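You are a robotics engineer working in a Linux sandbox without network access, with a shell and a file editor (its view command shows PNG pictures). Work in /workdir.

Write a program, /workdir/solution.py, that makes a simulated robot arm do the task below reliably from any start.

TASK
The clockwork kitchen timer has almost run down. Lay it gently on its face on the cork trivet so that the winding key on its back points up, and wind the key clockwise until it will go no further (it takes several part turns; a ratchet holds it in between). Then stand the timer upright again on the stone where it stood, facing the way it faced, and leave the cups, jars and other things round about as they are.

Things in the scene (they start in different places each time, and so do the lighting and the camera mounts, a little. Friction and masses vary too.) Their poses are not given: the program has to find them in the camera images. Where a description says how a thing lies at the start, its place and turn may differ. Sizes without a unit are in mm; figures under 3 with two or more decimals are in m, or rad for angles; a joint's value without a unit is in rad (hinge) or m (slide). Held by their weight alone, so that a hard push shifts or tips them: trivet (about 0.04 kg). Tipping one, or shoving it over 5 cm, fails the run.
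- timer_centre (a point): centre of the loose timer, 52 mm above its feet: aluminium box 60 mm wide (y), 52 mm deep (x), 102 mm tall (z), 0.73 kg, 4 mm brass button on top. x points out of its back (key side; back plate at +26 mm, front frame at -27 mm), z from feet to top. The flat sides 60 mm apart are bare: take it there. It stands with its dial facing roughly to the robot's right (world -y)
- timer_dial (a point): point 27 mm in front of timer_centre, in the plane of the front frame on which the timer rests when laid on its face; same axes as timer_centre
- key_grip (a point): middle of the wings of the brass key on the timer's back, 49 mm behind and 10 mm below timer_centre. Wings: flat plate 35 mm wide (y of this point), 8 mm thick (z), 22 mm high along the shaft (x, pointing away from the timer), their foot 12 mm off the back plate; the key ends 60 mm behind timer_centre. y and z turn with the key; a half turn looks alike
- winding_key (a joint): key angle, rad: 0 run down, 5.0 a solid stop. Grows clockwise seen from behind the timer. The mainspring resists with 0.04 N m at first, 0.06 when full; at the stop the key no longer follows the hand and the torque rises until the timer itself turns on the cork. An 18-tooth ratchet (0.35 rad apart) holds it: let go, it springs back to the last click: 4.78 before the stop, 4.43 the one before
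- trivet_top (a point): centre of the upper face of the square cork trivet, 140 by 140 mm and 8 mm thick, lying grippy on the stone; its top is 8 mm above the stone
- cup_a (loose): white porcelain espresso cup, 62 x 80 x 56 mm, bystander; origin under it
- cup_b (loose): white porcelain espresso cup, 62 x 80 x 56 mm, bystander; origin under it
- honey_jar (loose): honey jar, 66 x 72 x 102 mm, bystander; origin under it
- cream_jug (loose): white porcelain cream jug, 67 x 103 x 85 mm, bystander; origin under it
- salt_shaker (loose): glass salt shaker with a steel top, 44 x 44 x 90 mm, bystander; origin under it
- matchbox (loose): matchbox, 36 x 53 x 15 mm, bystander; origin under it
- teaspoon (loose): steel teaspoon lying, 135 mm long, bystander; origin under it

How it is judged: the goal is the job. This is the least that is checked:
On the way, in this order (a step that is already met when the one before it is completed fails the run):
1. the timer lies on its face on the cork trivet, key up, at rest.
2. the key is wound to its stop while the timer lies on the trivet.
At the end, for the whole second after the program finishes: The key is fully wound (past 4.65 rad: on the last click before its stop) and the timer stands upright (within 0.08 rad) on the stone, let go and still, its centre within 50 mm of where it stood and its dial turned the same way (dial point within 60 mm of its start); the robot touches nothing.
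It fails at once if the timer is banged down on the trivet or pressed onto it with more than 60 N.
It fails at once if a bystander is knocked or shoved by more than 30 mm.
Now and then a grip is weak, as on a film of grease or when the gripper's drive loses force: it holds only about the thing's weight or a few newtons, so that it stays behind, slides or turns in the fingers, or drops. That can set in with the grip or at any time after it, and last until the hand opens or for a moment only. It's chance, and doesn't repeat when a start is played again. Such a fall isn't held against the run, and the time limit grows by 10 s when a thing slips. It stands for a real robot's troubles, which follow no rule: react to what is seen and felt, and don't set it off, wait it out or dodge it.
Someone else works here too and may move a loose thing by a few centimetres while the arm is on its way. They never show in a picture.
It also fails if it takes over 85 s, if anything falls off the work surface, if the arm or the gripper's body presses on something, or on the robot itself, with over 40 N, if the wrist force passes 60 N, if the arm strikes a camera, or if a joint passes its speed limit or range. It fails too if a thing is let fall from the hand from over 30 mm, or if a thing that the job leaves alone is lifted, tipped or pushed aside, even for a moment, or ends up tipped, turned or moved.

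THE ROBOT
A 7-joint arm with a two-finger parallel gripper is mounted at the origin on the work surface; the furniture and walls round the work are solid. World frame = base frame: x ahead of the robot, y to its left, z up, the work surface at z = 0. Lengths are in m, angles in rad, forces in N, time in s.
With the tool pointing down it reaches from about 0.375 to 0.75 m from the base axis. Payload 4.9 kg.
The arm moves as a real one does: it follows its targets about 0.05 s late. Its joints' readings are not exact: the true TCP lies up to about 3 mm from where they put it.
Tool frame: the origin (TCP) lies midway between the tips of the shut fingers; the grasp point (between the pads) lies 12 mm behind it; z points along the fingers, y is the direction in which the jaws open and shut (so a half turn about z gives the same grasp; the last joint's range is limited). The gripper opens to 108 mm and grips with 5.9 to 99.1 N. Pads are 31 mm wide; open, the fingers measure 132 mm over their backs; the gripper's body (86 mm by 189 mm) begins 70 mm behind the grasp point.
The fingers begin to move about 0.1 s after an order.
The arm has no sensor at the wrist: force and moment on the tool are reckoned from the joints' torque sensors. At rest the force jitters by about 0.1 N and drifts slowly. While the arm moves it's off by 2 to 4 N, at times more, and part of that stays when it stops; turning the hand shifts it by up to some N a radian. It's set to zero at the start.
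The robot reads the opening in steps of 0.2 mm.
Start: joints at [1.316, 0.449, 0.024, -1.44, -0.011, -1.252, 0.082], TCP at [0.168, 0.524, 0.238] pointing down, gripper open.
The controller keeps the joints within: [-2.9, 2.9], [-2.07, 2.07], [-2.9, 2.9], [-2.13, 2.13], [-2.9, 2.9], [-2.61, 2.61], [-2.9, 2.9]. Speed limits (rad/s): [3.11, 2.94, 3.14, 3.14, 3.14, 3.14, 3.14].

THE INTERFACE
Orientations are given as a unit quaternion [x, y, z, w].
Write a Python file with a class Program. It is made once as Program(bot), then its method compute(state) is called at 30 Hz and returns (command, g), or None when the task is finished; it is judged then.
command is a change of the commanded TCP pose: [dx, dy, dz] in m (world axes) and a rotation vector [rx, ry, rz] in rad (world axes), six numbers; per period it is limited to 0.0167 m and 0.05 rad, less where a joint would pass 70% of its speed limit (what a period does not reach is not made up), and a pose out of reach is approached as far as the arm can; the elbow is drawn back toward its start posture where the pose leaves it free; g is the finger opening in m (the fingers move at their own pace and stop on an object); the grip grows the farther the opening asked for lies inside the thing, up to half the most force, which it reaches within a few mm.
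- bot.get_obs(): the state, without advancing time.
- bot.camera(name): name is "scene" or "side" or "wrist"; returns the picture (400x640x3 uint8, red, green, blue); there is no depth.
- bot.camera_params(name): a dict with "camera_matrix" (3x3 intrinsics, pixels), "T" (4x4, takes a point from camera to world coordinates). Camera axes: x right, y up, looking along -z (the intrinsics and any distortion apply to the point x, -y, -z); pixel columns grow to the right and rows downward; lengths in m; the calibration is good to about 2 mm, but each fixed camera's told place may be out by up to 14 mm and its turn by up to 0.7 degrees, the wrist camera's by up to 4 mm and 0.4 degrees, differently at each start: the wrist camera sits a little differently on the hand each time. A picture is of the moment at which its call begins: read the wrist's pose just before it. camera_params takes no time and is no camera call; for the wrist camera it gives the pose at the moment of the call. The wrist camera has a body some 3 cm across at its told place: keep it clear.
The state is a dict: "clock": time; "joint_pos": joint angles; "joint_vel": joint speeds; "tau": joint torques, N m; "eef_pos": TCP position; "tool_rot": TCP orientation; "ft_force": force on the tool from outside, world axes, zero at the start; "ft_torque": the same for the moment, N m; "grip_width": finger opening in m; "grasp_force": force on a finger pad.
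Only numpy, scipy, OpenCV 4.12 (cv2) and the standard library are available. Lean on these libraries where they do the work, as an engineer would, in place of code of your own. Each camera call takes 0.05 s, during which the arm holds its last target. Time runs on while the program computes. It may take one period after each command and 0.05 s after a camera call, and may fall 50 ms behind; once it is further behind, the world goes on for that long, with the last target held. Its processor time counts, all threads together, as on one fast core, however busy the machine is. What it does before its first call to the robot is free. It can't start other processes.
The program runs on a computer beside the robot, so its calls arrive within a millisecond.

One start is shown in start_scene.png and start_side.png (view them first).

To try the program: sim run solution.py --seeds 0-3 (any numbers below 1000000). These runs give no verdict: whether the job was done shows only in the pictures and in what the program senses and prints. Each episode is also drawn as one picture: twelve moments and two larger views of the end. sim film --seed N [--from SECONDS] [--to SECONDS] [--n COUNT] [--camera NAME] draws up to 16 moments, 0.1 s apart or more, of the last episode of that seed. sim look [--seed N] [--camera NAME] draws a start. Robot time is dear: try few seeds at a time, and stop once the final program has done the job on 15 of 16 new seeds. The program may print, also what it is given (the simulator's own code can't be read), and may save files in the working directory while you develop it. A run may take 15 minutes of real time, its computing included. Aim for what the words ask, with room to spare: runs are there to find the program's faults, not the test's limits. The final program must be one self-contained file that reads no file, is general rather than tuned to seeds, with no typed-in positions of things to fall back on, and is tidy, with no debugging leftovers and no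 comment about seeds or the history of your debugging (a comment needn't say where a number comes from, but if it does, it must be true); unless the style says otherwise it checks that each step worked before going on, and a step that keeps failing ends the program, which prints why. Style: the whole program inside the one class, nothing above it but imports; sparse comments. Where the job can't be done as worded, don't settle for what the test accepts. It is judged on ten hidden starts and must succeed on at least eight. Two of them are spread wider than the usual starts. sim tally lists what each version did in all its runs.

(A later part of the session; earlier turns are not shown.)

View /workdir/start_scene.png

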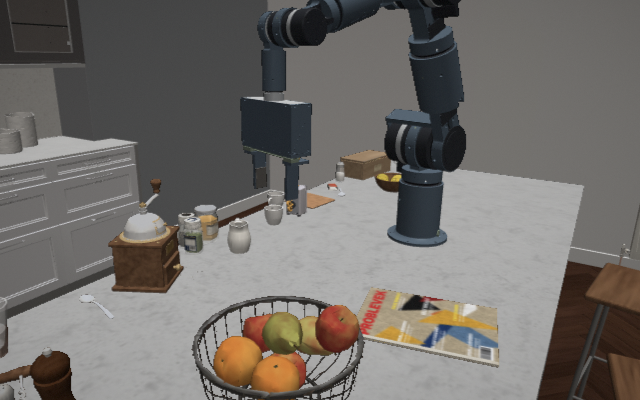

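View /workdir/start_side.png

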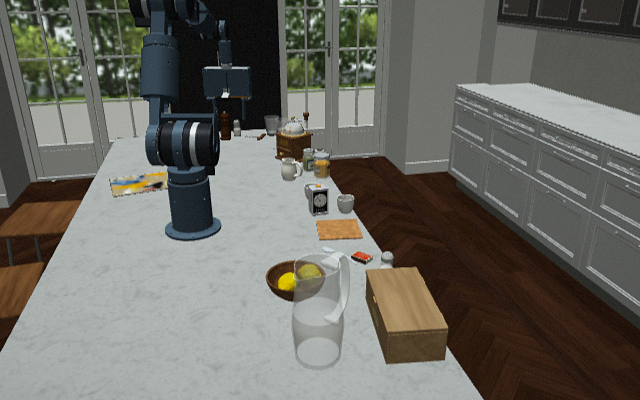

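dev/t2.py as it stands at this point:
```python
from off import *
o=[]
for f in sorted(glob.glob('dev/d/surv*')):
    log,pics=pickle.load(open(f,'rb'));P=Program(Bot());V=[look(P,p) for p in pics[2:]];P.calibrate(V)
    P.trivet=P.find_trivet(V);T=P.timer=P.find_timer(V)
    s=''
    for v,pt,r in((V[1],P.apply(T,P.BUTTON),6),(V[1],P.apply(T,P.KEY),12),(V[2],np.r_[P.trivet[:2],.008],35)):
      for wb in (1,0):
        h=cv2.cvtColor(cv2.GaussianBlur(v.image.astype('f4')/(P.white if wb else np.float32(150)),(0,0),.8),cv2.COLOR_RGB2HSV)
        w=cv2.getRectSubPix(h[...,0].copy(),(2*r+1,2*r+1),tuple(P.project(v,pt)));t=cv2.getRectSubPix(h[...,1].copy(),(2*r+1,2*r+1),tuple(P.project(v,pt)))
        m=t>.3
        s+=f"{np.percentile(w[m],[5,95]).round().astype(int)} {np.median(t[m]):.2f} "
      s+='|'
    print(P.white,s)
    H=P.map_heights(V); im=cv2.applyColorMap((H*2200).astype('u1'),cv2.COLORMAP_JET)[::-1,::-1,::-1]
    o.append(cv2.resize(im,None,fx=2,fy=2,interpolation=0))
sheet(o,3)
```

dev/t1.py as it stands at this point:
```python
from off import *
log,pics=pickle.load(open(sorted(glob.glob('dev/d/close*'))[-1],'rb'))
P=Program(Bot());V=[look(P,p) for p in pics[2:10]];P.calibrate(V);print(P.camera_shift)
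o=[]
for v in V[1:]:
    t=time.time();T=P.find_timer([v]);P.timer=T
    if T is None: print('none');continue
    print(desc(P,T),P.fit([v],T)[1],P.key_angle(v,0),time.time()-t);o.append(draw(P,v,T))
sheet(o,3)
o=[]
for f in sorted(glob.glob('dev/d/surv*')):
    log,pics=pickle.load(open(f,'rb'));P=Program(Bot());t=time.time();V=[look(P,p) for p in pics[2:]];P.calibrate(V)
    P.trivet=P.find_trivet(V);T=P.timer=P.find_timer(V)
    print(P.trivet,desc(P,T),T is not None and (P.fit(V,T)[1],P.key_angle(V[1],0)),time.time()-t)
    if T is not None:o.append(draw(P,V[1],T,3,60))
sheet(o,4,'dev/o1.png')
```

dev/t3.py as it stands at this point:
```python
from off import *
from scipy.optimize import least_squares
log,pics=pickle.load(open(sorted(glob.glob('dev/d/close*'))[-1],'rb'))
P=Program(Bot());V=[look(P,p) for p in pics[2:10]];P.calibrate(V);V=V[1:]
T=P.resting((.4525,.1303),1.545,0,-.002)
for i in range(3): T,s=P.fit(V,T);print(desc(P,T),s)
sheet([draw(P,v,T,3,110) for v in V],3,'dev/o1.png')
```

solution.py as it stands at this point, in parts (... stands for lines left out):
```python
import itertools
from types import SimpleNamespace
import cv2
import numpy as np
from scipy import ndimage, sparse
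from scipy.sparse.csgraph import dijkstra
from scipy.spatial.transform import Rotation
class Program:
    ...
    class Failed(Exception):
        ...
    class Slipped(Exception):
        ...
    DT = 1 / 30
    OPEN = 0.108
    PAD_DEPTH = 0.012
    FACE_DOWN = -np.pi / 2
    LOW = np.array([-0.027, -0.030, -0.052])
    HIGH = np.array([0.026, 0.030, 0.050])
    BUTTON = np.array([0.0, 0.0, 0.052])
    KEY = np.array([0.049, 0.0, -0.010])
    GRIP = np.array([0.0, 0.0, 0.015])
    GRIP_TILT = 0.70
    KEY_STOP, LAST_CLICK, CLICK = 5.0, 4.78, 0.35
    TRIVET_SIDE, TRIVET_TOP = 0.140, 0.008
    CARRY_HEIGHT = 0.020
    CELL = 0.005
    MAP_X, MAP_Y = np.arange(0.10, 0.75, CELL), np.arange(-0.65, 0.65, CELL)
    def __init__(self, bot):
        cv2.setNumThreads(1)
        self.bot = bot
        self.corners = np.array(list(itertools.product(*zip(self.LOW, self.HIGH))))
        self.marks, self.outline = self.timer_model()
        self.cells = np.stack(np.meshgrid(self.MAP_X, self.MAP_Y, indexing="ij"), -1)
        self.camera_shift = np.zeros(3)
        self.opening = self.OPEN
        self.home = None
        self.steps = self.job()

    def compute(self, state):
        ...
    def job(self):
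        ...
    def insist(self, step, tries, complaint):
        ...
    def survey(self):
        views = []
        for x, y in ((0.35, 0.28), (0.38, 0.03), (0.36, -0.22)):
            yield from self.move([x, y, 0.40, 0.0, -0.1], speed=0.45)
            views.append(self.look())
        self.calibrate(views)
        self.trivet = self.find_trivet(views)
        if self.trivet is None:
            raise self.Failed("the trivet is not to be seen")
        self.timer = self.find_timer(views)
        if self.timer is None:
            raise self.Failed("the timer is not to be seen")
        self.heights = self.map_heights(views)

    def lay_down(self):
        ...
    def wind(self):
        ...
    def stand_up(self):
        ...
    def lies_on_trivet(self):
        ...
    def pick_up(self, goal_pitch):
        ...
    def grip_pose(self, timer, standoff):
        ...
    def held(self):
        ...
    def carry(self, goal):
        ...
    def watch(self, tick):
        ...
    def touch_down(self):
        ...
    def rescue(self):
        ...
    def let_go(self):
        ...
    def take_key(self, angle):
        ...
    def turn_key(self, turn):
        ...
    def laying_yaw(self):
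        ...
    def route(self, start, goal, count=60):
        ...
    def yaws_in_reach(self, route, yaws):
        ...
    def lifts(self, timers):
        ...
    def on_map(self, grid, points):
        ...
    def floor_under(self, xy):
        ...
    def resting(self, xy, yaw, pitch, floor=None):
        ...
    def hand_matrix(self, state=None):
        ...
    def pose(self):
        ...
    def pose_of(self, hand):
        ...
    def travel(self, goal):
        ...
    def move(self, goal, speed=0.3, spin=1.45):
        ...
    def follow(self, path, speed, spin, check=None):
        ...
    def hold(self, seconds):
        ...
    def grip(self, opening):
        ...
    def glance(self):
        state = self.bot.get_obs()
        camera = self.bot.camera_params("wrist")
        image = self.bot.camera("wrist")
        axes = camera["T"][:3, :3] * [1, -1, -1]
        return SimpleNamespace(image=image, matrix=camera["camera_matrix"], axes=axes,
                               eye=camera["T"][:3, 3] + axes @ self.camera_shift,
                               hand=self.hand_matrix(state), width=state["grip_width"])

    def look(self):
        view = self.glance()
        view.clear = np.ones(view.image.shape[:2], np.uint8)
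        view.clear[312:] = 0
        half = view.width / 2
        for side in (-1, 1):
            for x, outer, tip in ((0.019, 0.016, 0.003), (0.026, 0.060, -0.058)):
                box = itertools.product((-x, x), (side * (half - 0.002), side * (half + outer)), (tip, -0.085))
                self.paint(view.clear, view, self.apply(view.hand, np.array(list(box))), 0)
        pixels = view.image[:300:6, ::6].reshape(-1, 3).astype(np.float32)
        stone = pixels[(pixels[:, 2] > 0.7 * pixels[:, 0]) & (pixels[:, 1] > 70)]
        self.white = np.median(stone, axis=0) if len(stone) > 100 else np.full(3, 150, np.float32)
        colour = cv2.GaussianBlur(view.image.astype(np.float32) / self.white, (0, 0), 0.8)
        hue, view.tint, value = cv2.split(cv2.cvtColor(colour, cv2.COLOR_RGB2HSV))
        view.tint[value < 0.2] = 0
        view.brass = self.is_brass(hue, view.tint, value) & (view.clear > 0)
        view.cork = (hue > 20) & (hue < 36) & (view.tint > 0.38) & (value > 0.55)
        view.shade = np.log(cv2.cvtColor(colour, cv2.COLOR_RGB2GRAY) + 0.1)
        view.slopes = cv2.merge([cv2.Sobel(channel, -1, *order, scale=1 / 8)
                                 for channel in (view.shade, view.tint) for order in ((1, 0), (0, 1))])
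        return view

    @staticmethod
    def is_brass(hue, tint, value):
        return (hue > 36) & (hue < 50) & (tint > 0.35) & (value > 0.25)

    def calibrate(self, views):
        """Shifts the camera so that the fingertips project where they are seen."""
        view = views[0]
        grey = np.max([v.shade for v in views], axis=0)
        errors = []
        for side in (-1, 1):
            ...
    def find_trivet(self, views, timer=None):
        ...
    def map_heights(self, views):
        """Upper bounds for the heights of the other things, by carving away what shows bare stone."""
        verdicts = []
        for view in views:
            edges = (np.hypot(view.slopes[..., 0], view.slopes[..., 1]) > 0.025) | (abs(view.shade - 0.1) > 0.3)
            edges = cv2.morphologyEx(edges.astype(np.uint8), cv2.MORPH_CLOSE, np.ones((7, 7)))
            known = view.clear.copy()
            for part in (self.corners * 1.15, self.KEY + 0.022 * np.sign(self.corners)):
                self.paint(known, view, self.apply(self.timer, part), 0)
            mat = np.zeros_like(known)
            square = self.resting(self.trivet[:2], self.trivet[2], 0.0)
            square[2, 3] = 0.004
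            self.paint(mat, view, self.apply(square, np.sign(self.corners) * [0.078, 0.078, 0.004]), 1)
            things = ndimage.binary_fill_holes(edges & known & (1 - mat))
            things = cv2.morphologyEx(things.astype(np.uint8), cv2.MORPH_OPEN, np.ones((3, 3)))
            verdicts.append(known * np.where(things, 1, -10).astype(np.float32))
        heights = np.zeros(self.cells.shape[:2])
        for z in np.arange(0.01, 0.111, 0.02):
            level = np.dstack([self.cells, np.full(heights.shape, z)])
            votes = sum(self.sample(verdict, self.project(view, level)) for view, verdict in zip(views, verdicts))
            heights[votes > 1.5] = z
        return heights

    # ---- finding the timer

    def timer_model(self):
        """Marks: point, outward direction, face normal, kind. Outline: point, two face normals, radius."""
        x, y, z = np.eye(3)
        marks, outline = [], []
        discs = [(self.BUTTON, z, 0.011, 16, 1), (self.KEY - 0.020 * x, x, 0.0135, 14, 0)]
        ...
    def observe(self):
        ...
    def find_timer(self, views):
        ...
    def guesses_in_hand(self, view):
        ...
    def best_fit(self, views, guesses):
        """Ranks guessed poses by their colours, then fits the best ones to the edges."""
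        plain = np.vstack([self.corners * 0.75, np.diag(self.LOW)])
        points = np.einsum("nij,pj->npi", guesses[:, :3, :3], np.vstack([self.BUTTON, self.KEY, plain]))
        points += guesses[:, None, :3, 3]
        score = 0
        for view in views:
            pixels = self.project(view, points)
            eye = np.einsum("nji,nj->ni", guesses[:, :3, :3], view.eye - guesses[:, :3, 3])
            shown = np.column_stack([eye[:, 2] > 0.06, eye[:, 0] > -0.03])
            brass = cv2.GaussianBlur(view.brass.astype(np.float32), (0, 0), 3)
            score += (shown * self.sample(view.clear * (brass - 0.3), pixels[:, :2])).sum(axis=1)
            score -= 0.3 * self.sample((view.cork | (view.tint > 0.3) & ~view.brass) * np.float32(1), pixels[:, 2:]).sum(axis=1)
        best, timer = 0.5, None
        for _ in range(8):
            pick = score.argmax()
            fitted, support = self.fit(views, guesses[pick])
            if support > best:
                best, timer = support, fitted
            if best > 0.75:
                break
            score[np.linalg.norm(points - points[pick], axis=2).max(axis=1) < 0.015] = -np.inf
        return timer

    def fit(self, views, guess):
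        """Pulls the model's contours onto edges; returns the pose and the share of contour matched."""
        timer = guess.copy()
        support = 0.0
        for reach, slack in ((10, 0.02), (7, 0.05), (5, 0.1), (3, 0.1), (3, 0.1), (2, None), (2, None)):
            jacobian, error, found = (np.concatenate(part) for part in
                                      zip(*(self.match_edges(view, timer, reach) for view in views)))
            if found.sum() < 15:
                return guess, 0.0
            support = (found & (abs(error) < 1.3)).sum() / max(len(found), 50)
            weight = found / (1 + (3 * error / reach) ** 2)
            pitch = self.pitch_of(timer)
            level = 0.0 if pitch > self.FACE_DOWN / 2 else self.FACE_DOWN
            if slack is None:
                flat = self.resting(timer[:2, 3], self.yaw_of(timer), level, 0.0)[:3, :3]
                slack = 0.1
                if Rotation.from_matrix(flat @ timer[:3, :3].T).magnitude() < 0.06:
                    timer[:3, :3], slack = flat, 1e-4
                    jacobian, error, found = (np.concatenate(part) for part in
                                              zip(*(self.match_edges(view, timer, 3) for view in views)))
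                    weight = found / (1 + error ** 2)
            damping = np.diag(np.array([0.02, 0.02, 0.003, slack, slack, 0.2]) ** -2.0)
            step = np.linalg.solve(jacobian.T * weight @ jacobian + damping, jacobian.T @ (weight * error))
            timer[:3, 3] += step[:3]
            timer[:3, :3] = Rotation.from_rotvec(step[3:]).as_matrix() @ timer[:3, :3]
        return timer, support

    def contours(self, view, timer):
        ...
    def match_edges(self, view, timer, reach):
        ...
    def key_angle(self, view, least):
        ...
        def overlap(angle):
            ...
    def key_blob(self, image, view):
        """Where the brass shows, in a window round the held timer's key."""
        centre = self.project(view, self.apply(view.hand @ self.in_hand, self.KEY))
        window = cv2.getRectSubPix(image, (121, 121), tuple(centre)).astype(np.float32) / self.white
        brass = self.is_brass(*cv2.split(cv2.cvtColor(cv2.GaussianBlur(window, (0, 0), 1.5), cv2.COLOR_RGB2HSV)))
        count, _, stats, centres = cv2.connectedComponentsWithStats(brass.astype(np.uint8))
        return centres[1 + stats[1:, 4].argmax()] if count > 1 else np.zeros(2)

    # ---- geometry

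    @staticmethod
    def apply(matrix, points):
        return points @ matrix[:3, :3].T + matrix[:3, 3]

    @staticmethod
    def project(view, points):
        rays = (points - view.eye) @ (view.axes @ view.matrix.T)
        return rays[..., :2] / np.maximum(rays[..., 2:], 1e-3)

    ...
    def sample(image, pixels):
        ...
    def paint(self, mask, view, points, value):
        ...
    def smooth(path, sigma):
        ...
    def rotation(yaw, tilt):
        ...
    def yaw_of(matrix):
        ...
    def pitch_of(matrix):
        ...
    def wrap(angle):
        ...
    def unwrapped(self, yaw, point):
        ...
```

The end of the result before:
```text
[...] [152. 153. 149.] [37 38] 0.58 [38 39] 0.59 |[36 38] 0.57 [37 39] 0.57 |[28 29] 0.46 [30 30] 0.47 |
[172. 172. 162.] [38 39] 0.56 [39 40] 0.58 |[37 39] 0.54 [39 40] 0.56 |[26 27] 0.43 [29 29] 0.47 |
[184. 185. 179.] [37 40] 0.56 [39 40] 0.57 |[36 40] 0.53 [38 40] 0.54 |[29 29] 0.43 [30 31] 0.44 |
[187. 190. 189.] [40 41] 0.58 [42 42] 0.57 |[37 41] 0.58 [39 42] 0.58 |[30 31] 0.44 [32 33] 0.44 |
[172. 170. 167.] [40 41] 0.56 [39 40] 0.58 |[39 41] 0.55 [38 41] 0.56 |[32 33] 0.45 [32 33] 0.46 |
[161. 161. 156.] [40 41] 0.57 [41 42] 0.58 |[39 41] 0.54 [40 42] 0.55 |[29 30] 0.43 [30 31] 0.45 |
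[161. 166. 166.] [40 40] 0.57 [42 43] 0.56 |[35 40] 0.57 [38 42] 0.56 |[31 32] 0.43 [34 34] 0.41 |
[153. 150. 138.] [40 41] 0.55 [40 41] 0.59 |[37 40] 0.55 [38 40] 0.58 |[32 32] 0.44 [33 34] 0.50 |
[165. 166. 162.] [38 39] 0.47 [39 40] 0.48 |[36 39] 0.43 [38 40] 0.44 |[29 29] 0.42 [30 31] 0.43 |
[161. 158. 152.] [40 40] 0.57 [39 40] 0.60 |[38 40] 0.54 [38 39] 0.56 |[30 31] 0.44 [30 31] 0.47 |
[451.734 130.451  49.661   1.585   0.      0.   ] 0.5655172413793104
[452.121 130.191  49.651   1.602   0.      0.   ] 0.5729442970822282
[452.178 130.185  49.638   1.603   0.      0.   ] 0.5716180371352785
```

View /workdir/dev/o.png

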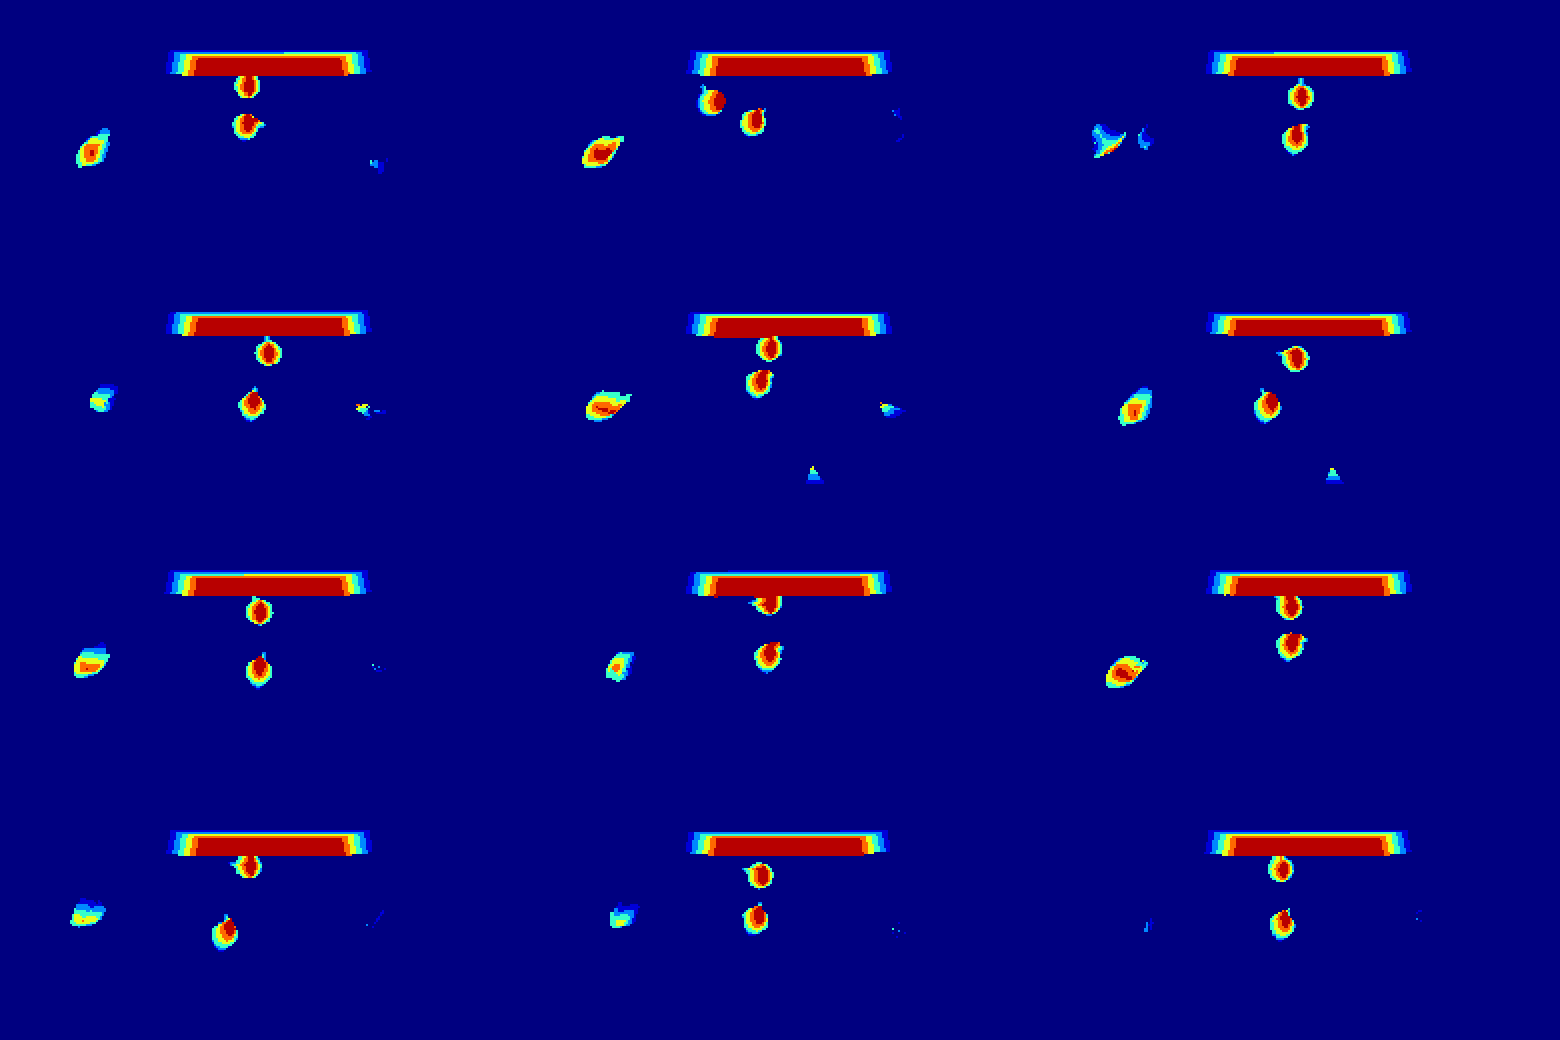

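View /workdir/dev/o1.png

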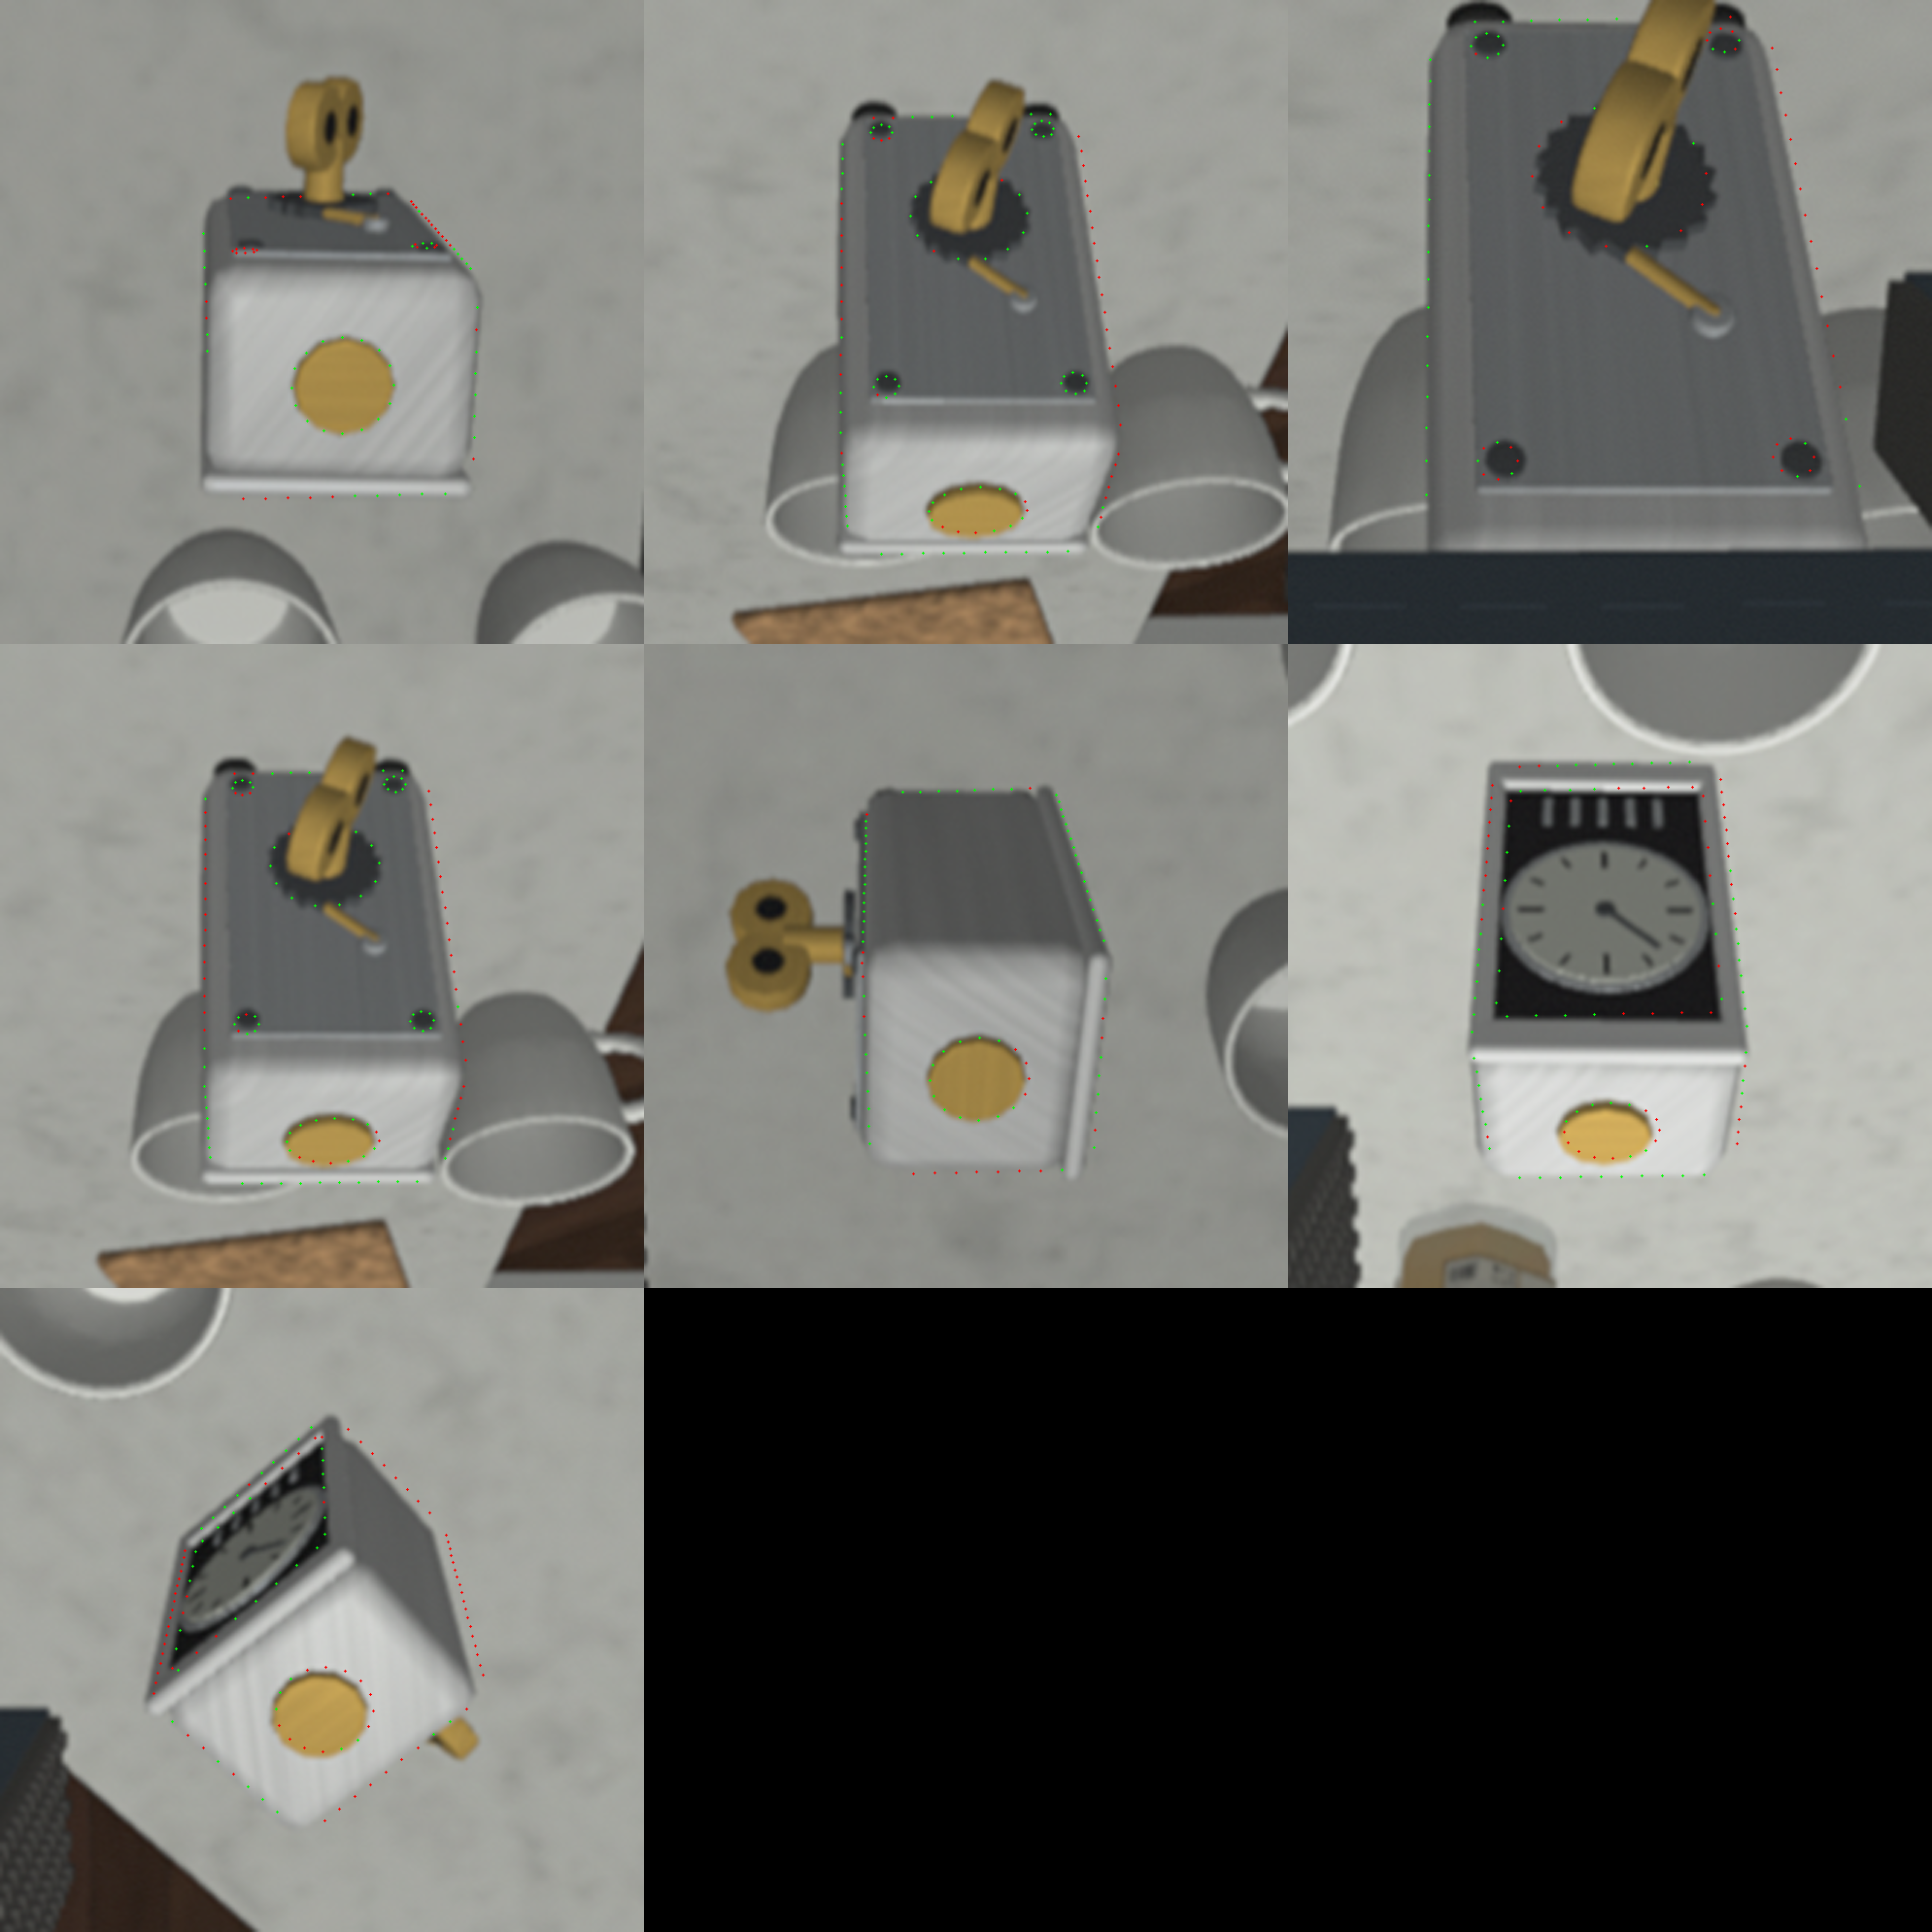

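```bash
cd /workdir; python3 - <<'E'
s=open('solution.py').read()
def rep(a,b):
    global s
    assert s.count(a)==1,a
    s=s.replace(a,b)
rep('''        pixels = view.image[:300:6, ::6].reshape(-1, 3).astype(np.float32)
        stone = pixels[(pixels[:, 2] > 0.7 * pixels[:, 0]) & (pixels[:, 1] > 70)]
        self.white = np.median(stone, axis=0) if len(stone) > 100 else np.full(3, 150, np.float32)
        colour = cv2.GaussianBlur(view.image.astype(np.float32) / self.white, (0, 0), 0.8)
        hue, view.tint, value = cv2.split(cv2.cvtColor(colour, cv2.COLOR_RGB2HSV))
        view.tint[value < 0.2] = 0
        view.brass = self.is_brass(hue, view.tint, value) & (view.clear > 0)
        view.cork = (hue > 20) & (hue < 36) & (view.tint > 0.38) & (value > 0.55)
''','''        self.stone_level = np.percentile(view.image[:300:6, ::6, 1], 65).astype(np.float32)
        colour = cv2.GaussianBlur(view.image.astype(np.float32) / self.stone_level, (0, 0), 0.8)
        view.hue, view.tint, view.value = cv2.split(cv2.cvtColor(colour, cv2.COLOR_RGB2HSV))
        view.tint[view.value < 0.15] = 0
        self.classify(view)
''')
rep('''    @staticmethod
    def is_brass(hue, tint, value):
        return (hue > 36) & (hue < 50) & (tint > 0.35) & (value > 0.25)
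''','''    def classify(self, view):
        view.brass = self.is_brass(view.hue, view.tint, view.value) & (view.clear > 0)
        view.cork = (view.hue > 20) & (view.hue < self.brass_hue) & (view.tint > 0.28) & (view.value > 0.55)

    def is_brass(self, hue, tint, value):
        return (hue > self.brass_hue) & (hue < self.brass_hue + 14) & (tint > 0.33) & (value > 0.25)

    def learn_hues(self, views):
        """Brass is a little yellower than cork in any light."""
        spots = np.r_[self.trivet[:2], self.TRIVET_TOP] + np.mgrid[-4:5, -4:5, :1].reshape(3, -1).T * 0.01
        hues = np.hstack([self.sample(view.hue * view.cork * view.clear, self.project(view, spots[None])) for view in views])
        self.brass_hue = np.median(hues[hues > 20]) + 3.5
        for view in views:
            self.classify(view)
''')
rep("        self.opening = self.OPEN\n","        self.brass_hue = 42\n        self.opening = self.OPEN\n")
rep("        self.timer = self.find_timer(views)\n        if self.timer is None","        self.learn_hues(views)\n        self.timer = self.find_timer(views)\n        if self.timer is None")
rep("/ self.white","/ self.stone_level")
a=s.index("        verdicts = []");b=s.index("    # ---- finding the timer")
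s=s[:a]+'''        mat = self.apply(self.resting(self.trivet[:2], self.trivet[2], 0.0), np.sign(self.corners) * [0.078, 0.078, 0])
        mat[:, 2] = self.TRIVET_TOP * (self.corners[:, 2] > 0)
        levels = np.arange(0.01, 0.111, 0.02)
        votes = np.zeros((len(levels), *self.cells.shape[:2]))
        for view in views:
            known = view.clear.copy()
            for part in (self.corners * 1.15, self.KEY + 0.022 * np.sign(self.corners)):
                self.paint(known, view, self.apply(self.timer, part), 0)
            edges = (np.hypot(view.slopes[..., 0], view.slopes[..., 1]) > 0.025) | (abs(view.shade - 0.1) > 0.35)
            edges = cv2.morphologyEx(edges.astype(np.uint8), cv2.MORPH_CLOSE, np.ones((9, 9))) & known
            self.paint(edges, view, mat, 0)
            things = np.zeros_like(edges)
            cv2.drawContours(things, cv2.findContours(edges, cv2.RETR_EXTERNAL, cv2.CHAIN_APPROX_SIMPLE)[0], -1, 1, -1)
            self.paint(things, view, mat, 0)
            # The dark floor beyond the stone's edge is to be kept clear of, but has no height.
            dark = cv2.morphologyEx((view.value < 0.6).astype(np.uint8), cv2.MORPH_OPEN, np.ones((5, 5)))
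            patches = cv2.connectedComponents(dark)[1]
            floor = cv2.dilate(dark * np.isin(patches, patches[0]), np.ones((9, 9)))
            for vote, z in zip(votes, levels):
                solid = cv2.morphologyEx(things & (1 - floor * (z > 0.02)).astype(np.uint8), cv2.MORPH_OPEN, np.ones((3, 3)))
                plane = np.dstack([self.cells, np.full(vote.shape, z)])
                vote += self.sample(known * np.where(solid, 1, -10).astype(np.float32), self.project(view, plane))
        return (levels[:, None, None] * np.logical_and.accumulate(votes > 0.5)).max(axis=0)

'''+s[b:]
rep("            if support > best:\n","            if support > best and self.shows_key(views, fitted):\n")
rep("    def fit(self, views, guess):",'''    def shows_key(self, views, timer):
        """Whether there is brass where the key should be, in every picture that faces it."""
        for view in views:
            mask = np.zeros_like(view.clear)
            self.paint(mask, view, self.apply(timer, self.KEY + 0.006 * np.sign(self.corners)), 1)
            faced = self.apply(np.linalg.inv(timer), view.eye)[0] > -0.03
            if faced and cv2.mean(view.clear, mask)[0] > 0.9 and cv2.mean(view.brass.astype(np.uint8), mask)[0] < 0.25:
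                return False
        return True

    def fit(self, views, guess):''')
open('solution.py','w').write(s)
E
cat > dev/wrap_tail.py <<'E'

import pickle, time
Base = Program
class Rec:
    def __init__(s, bot): s.bot=bot; s.pics=[]
    def get_obs(s): s.st=s.bot.get_obs(); return s.st
    def camera_params(s,n): s.p=s.bot.camera_params(n); return s.p
    def camera(s,n):
        im=s.bot.camera(n); s.pics.append([n,s.st,s.p,im,None]); return im
class Program(Base):
    def __init__(s, bot):
        s.log=[]; s.ev=[]; s.name='dev/d/run_%d.pkl'%int(time.time()*1000)
        super().__init__(Rec(bot))
        for n in 'survey lay_down wind stand_up pick_up carry touch_down rescue let_go take_key turn_key'.split():
            s.tr(n)
    def tr(s,n):
        f=getattr(s,n)
        def g(*a,**k):
            s.ev.append((s.state['clock'],n)); r=yield from f(*a,**k); s.ev.append((s.state['clock'],'/'+n+' '+(str(r) if isinstance(r,(bool,np.bool_)) else ''))); return r
        setattr(s,n,g)
    def observe(s):
        v=yield from super().observe(); s.bot.pics[-1][4]=s.timer.copy(); return v
    def compute(s,st):
        try: r=super().compute(st)
        except Exception:
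            import traceback; traceback.print_exc(); r=None
        s.log.append((st,r))
        if r is None:
            print(s.name,' '.join('%s@%.1f'%(n,t) for t,n in s.ev if n[0]!='/' or n[-1]!=' '))
            pickle.dump(dict(log=s.log,pics=s.bot.pics,ev=s.ev,**{k:getattr(s,k,None) for k in('camera_shift','brass_hue','heights','trivet','home','timer')}),open(s.name,'wb'))
        return r
E
cat > dev/go.sh <<'E'
cd /workdir; cat solution.py dev/wrap_tail.py > dev/wrapped.py; sim run dev/wrapped.py --seeds $1
E
sed -i 's/P.trivet=P.find_trivet(V);T=/P.trivet=P.find_trivet(V);P.learn_hues(V);T=/' dev/t1.py dev/t2.py; sed -i 's/P=Program(Bot());V=\[look(P,p) for p in pics\[2:10/P=Program(Bot());P.brass_hue=34.5;V=[look(P,p) for p in pics[2:10/' dev/t1.py dev/t3.py;  sed -i 's/P.white/P.stone_level/g' dev/t2.py
python3 dev/t1.py; python3 dev/t2.py >/dev/null
```

View /workdir/dev/o.png

```text
[ 0.001 -0.002  0.   ]
[453.958 126.983  40.398   1.547   0.     -0.   ] 0.7647058823529411 1.92842625846335 0.03675961494445801
[450.571 130.177  49.562   1.547   0.      0.   ] 0.8992248062015504 1.9632682100508188 0.03528308868408203
none
[450.421 130.456  49.645   1.549   0.      0.   ] 0.9224806201550387 1.958833708254023 0.025209665298461914
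[448.889 130.208  42.784   1.564  -0.     -0.   ] 0.7840909090909091 1.9584844124700238 0.02849411964416504
[454.404 125.424  53.568   0.186  -0.     -0.   ] 0.6363636363636364 0.788921885087153 0.05656290054321289
[455.842 131.645  45.075   1.535   0.     -0.   ] 0.8983050847457628 1.9024866385372716 0.04863691329956055
[ 0.46  -0.215  0.3  ] [452.846 134.219  51.662   1.565  -0.      0.   ] (np.float64(0.8398058252427184), np.float64(1.8664338933528124)) 0.1600501537322998
[ 0.46  -0.095  1.3  ] [388.075 305.442  40.09    1.991  -0.     -0.   ] (np.float64(0.8925619834710744), np.float64(1.5336752767527675)) 0.1512906551361084
[ 0.475 -0.23   0.1  ] [487.402 143.306  46.991   1.585  -0.     -0.   ] (np.float64(0.90625), np.float64(1.8958605003790752)) 0.14506745338439941
[ 0.415 -0.185  1.3  ] [475.914  98.572  51.974   1.802   0.      0.   ] (np.float64(0.9029126213592233), np.float64(1.4643091787439615)) 0.1476454734802246
[ 0.415 -0.1    1.5  ] [339.498 311.119  47.027   1.969   0.      0.   ] (np.float64(0.8674698795180723), np.float64(1.423497428361499)) 0.1628866195678711
[ 0.425 -0.2    0.3  ] [491.268 131.629  45.339   1.175  -0.      0.   ] (np.float64(0.7978723404255319), np.float64(1.908636678200692)) 0.14573979377746582
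[ 0.44 -0.18  1.4 ] [467.488  89.807  52.66    1.336  -0.     -0.   ] (np.float64(0.8725490196078431), np.float64(0.7868923076923079)) 0.14626479148864746
[ 0.43  -0.115  0.   ] [412.396 237.776  50.165   1.125  -0.      0.   ] (np.float64(0.7816901408450704), np.float64(1.5171049411764705)) 0.15416741371154785
[ 0.43  -0.215  0.   ] [443.485 238.535  48.346   1.891   0.     -0.   ] (np.float64(0.6742857142857143), np.float64(1.7466607142857145)) 0.239973783493042
[ 0.42 -0.08  0.3 ] [458.112 130.348  48.695   1.419  -0.      0.   ] (np.float64(0.9170731707317074), np.float64(1.5059643134212568)) 0.1438601016998291
[ 0.405 -0.185  0.   ] [394.536 175.221  50.454   1.901   0.     -0.   ] (np.float64(0.8855721393034826), np.float64(1.8551790393013101)) 0.14557957649230957
[ 0.42 -0.18  0.1 ] [449.747 177.957  45.367   1.657  -0.      0.   ] (np.float64(0.8290155440414507), np.float64(1.3000000000000003)) 0.1444244384765625
```

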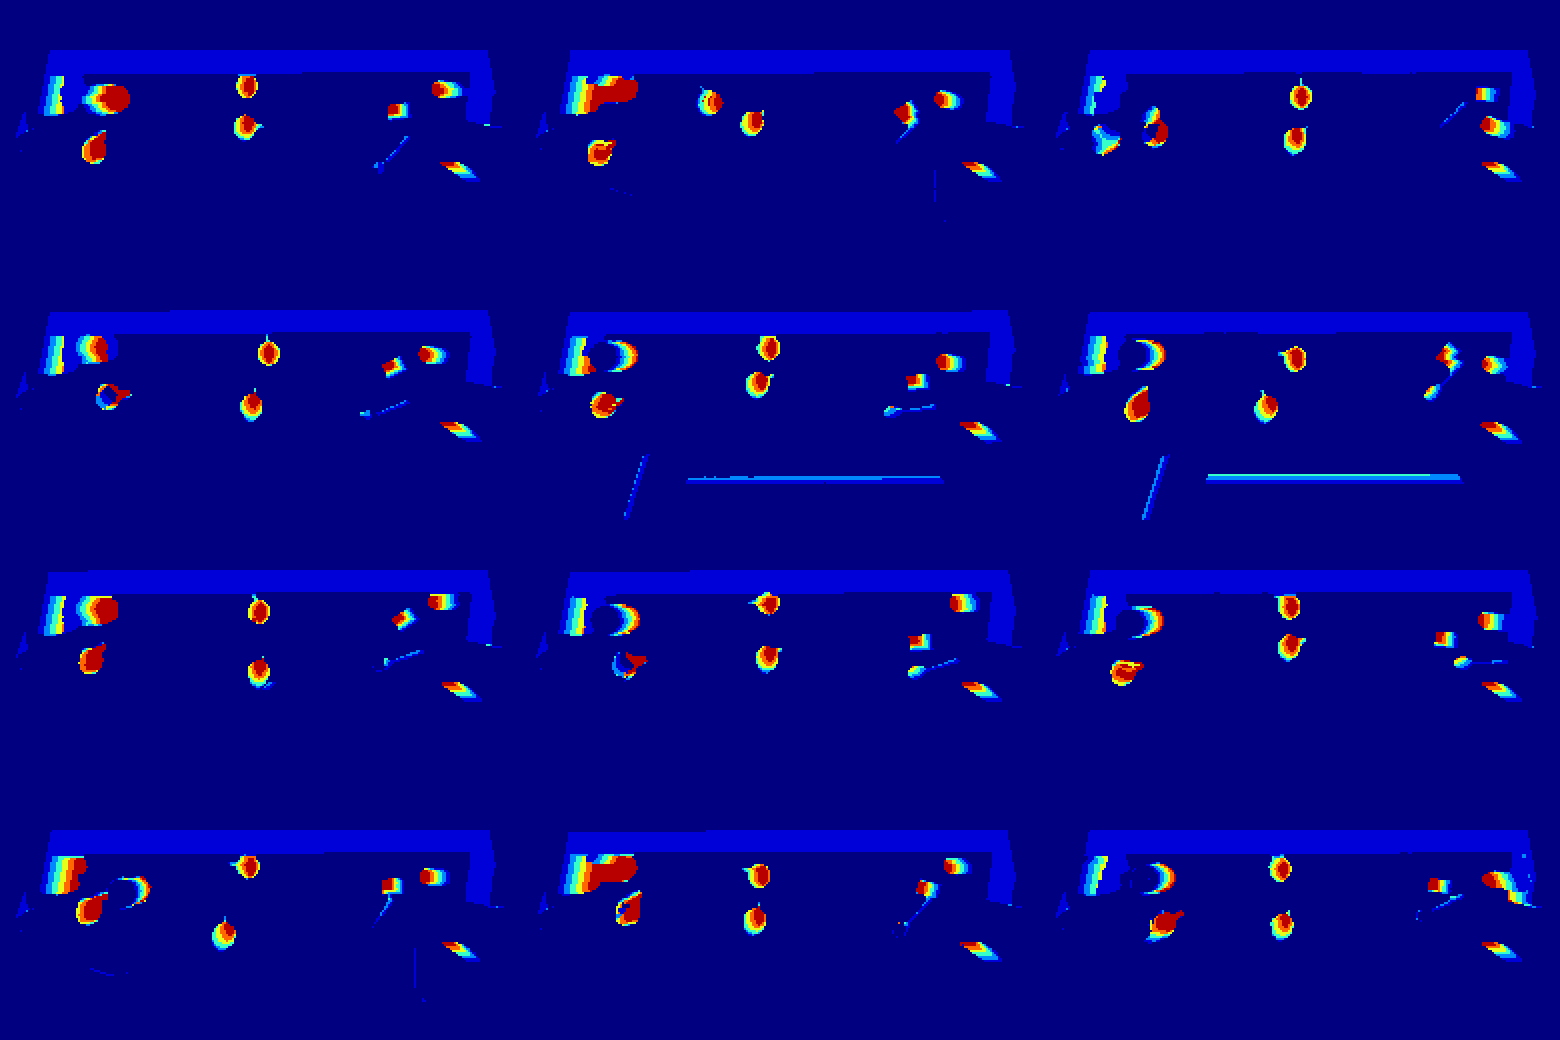

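```bash
cd /workdir; sed -i 's/view.clear\[312:\] = 0/view.clear[306:] = 0/' solution.py; bash dev/go.sh 0
```

```text
seed 0: stopped at 43.07 s: the force at the wrist passed 60 N (43.07 s, 0.12 s of it while the program computed)
  peaks (forces smoothed over 0.04 s; joint_speed as a share of its limit): {'wrist_N': 60.83, 'joint_speed': 0.7}
  printed:
    Key at 3.75 rad, timer turned -0.00 rad.
    Key at 4.41 rad, timer turned 0.22 rad.
    Key at 4.44 rad, timer turned 0.66 rad.
    Key at 4.44 rad, timer turned 0.65 rad.
    Key at 4.79 rad, timer turned 0.13 rad.
seed 0 drawn, picture: /workdir/pics/film_15_0.png
1 run
```

View /workdir/pics/film_15_0.png

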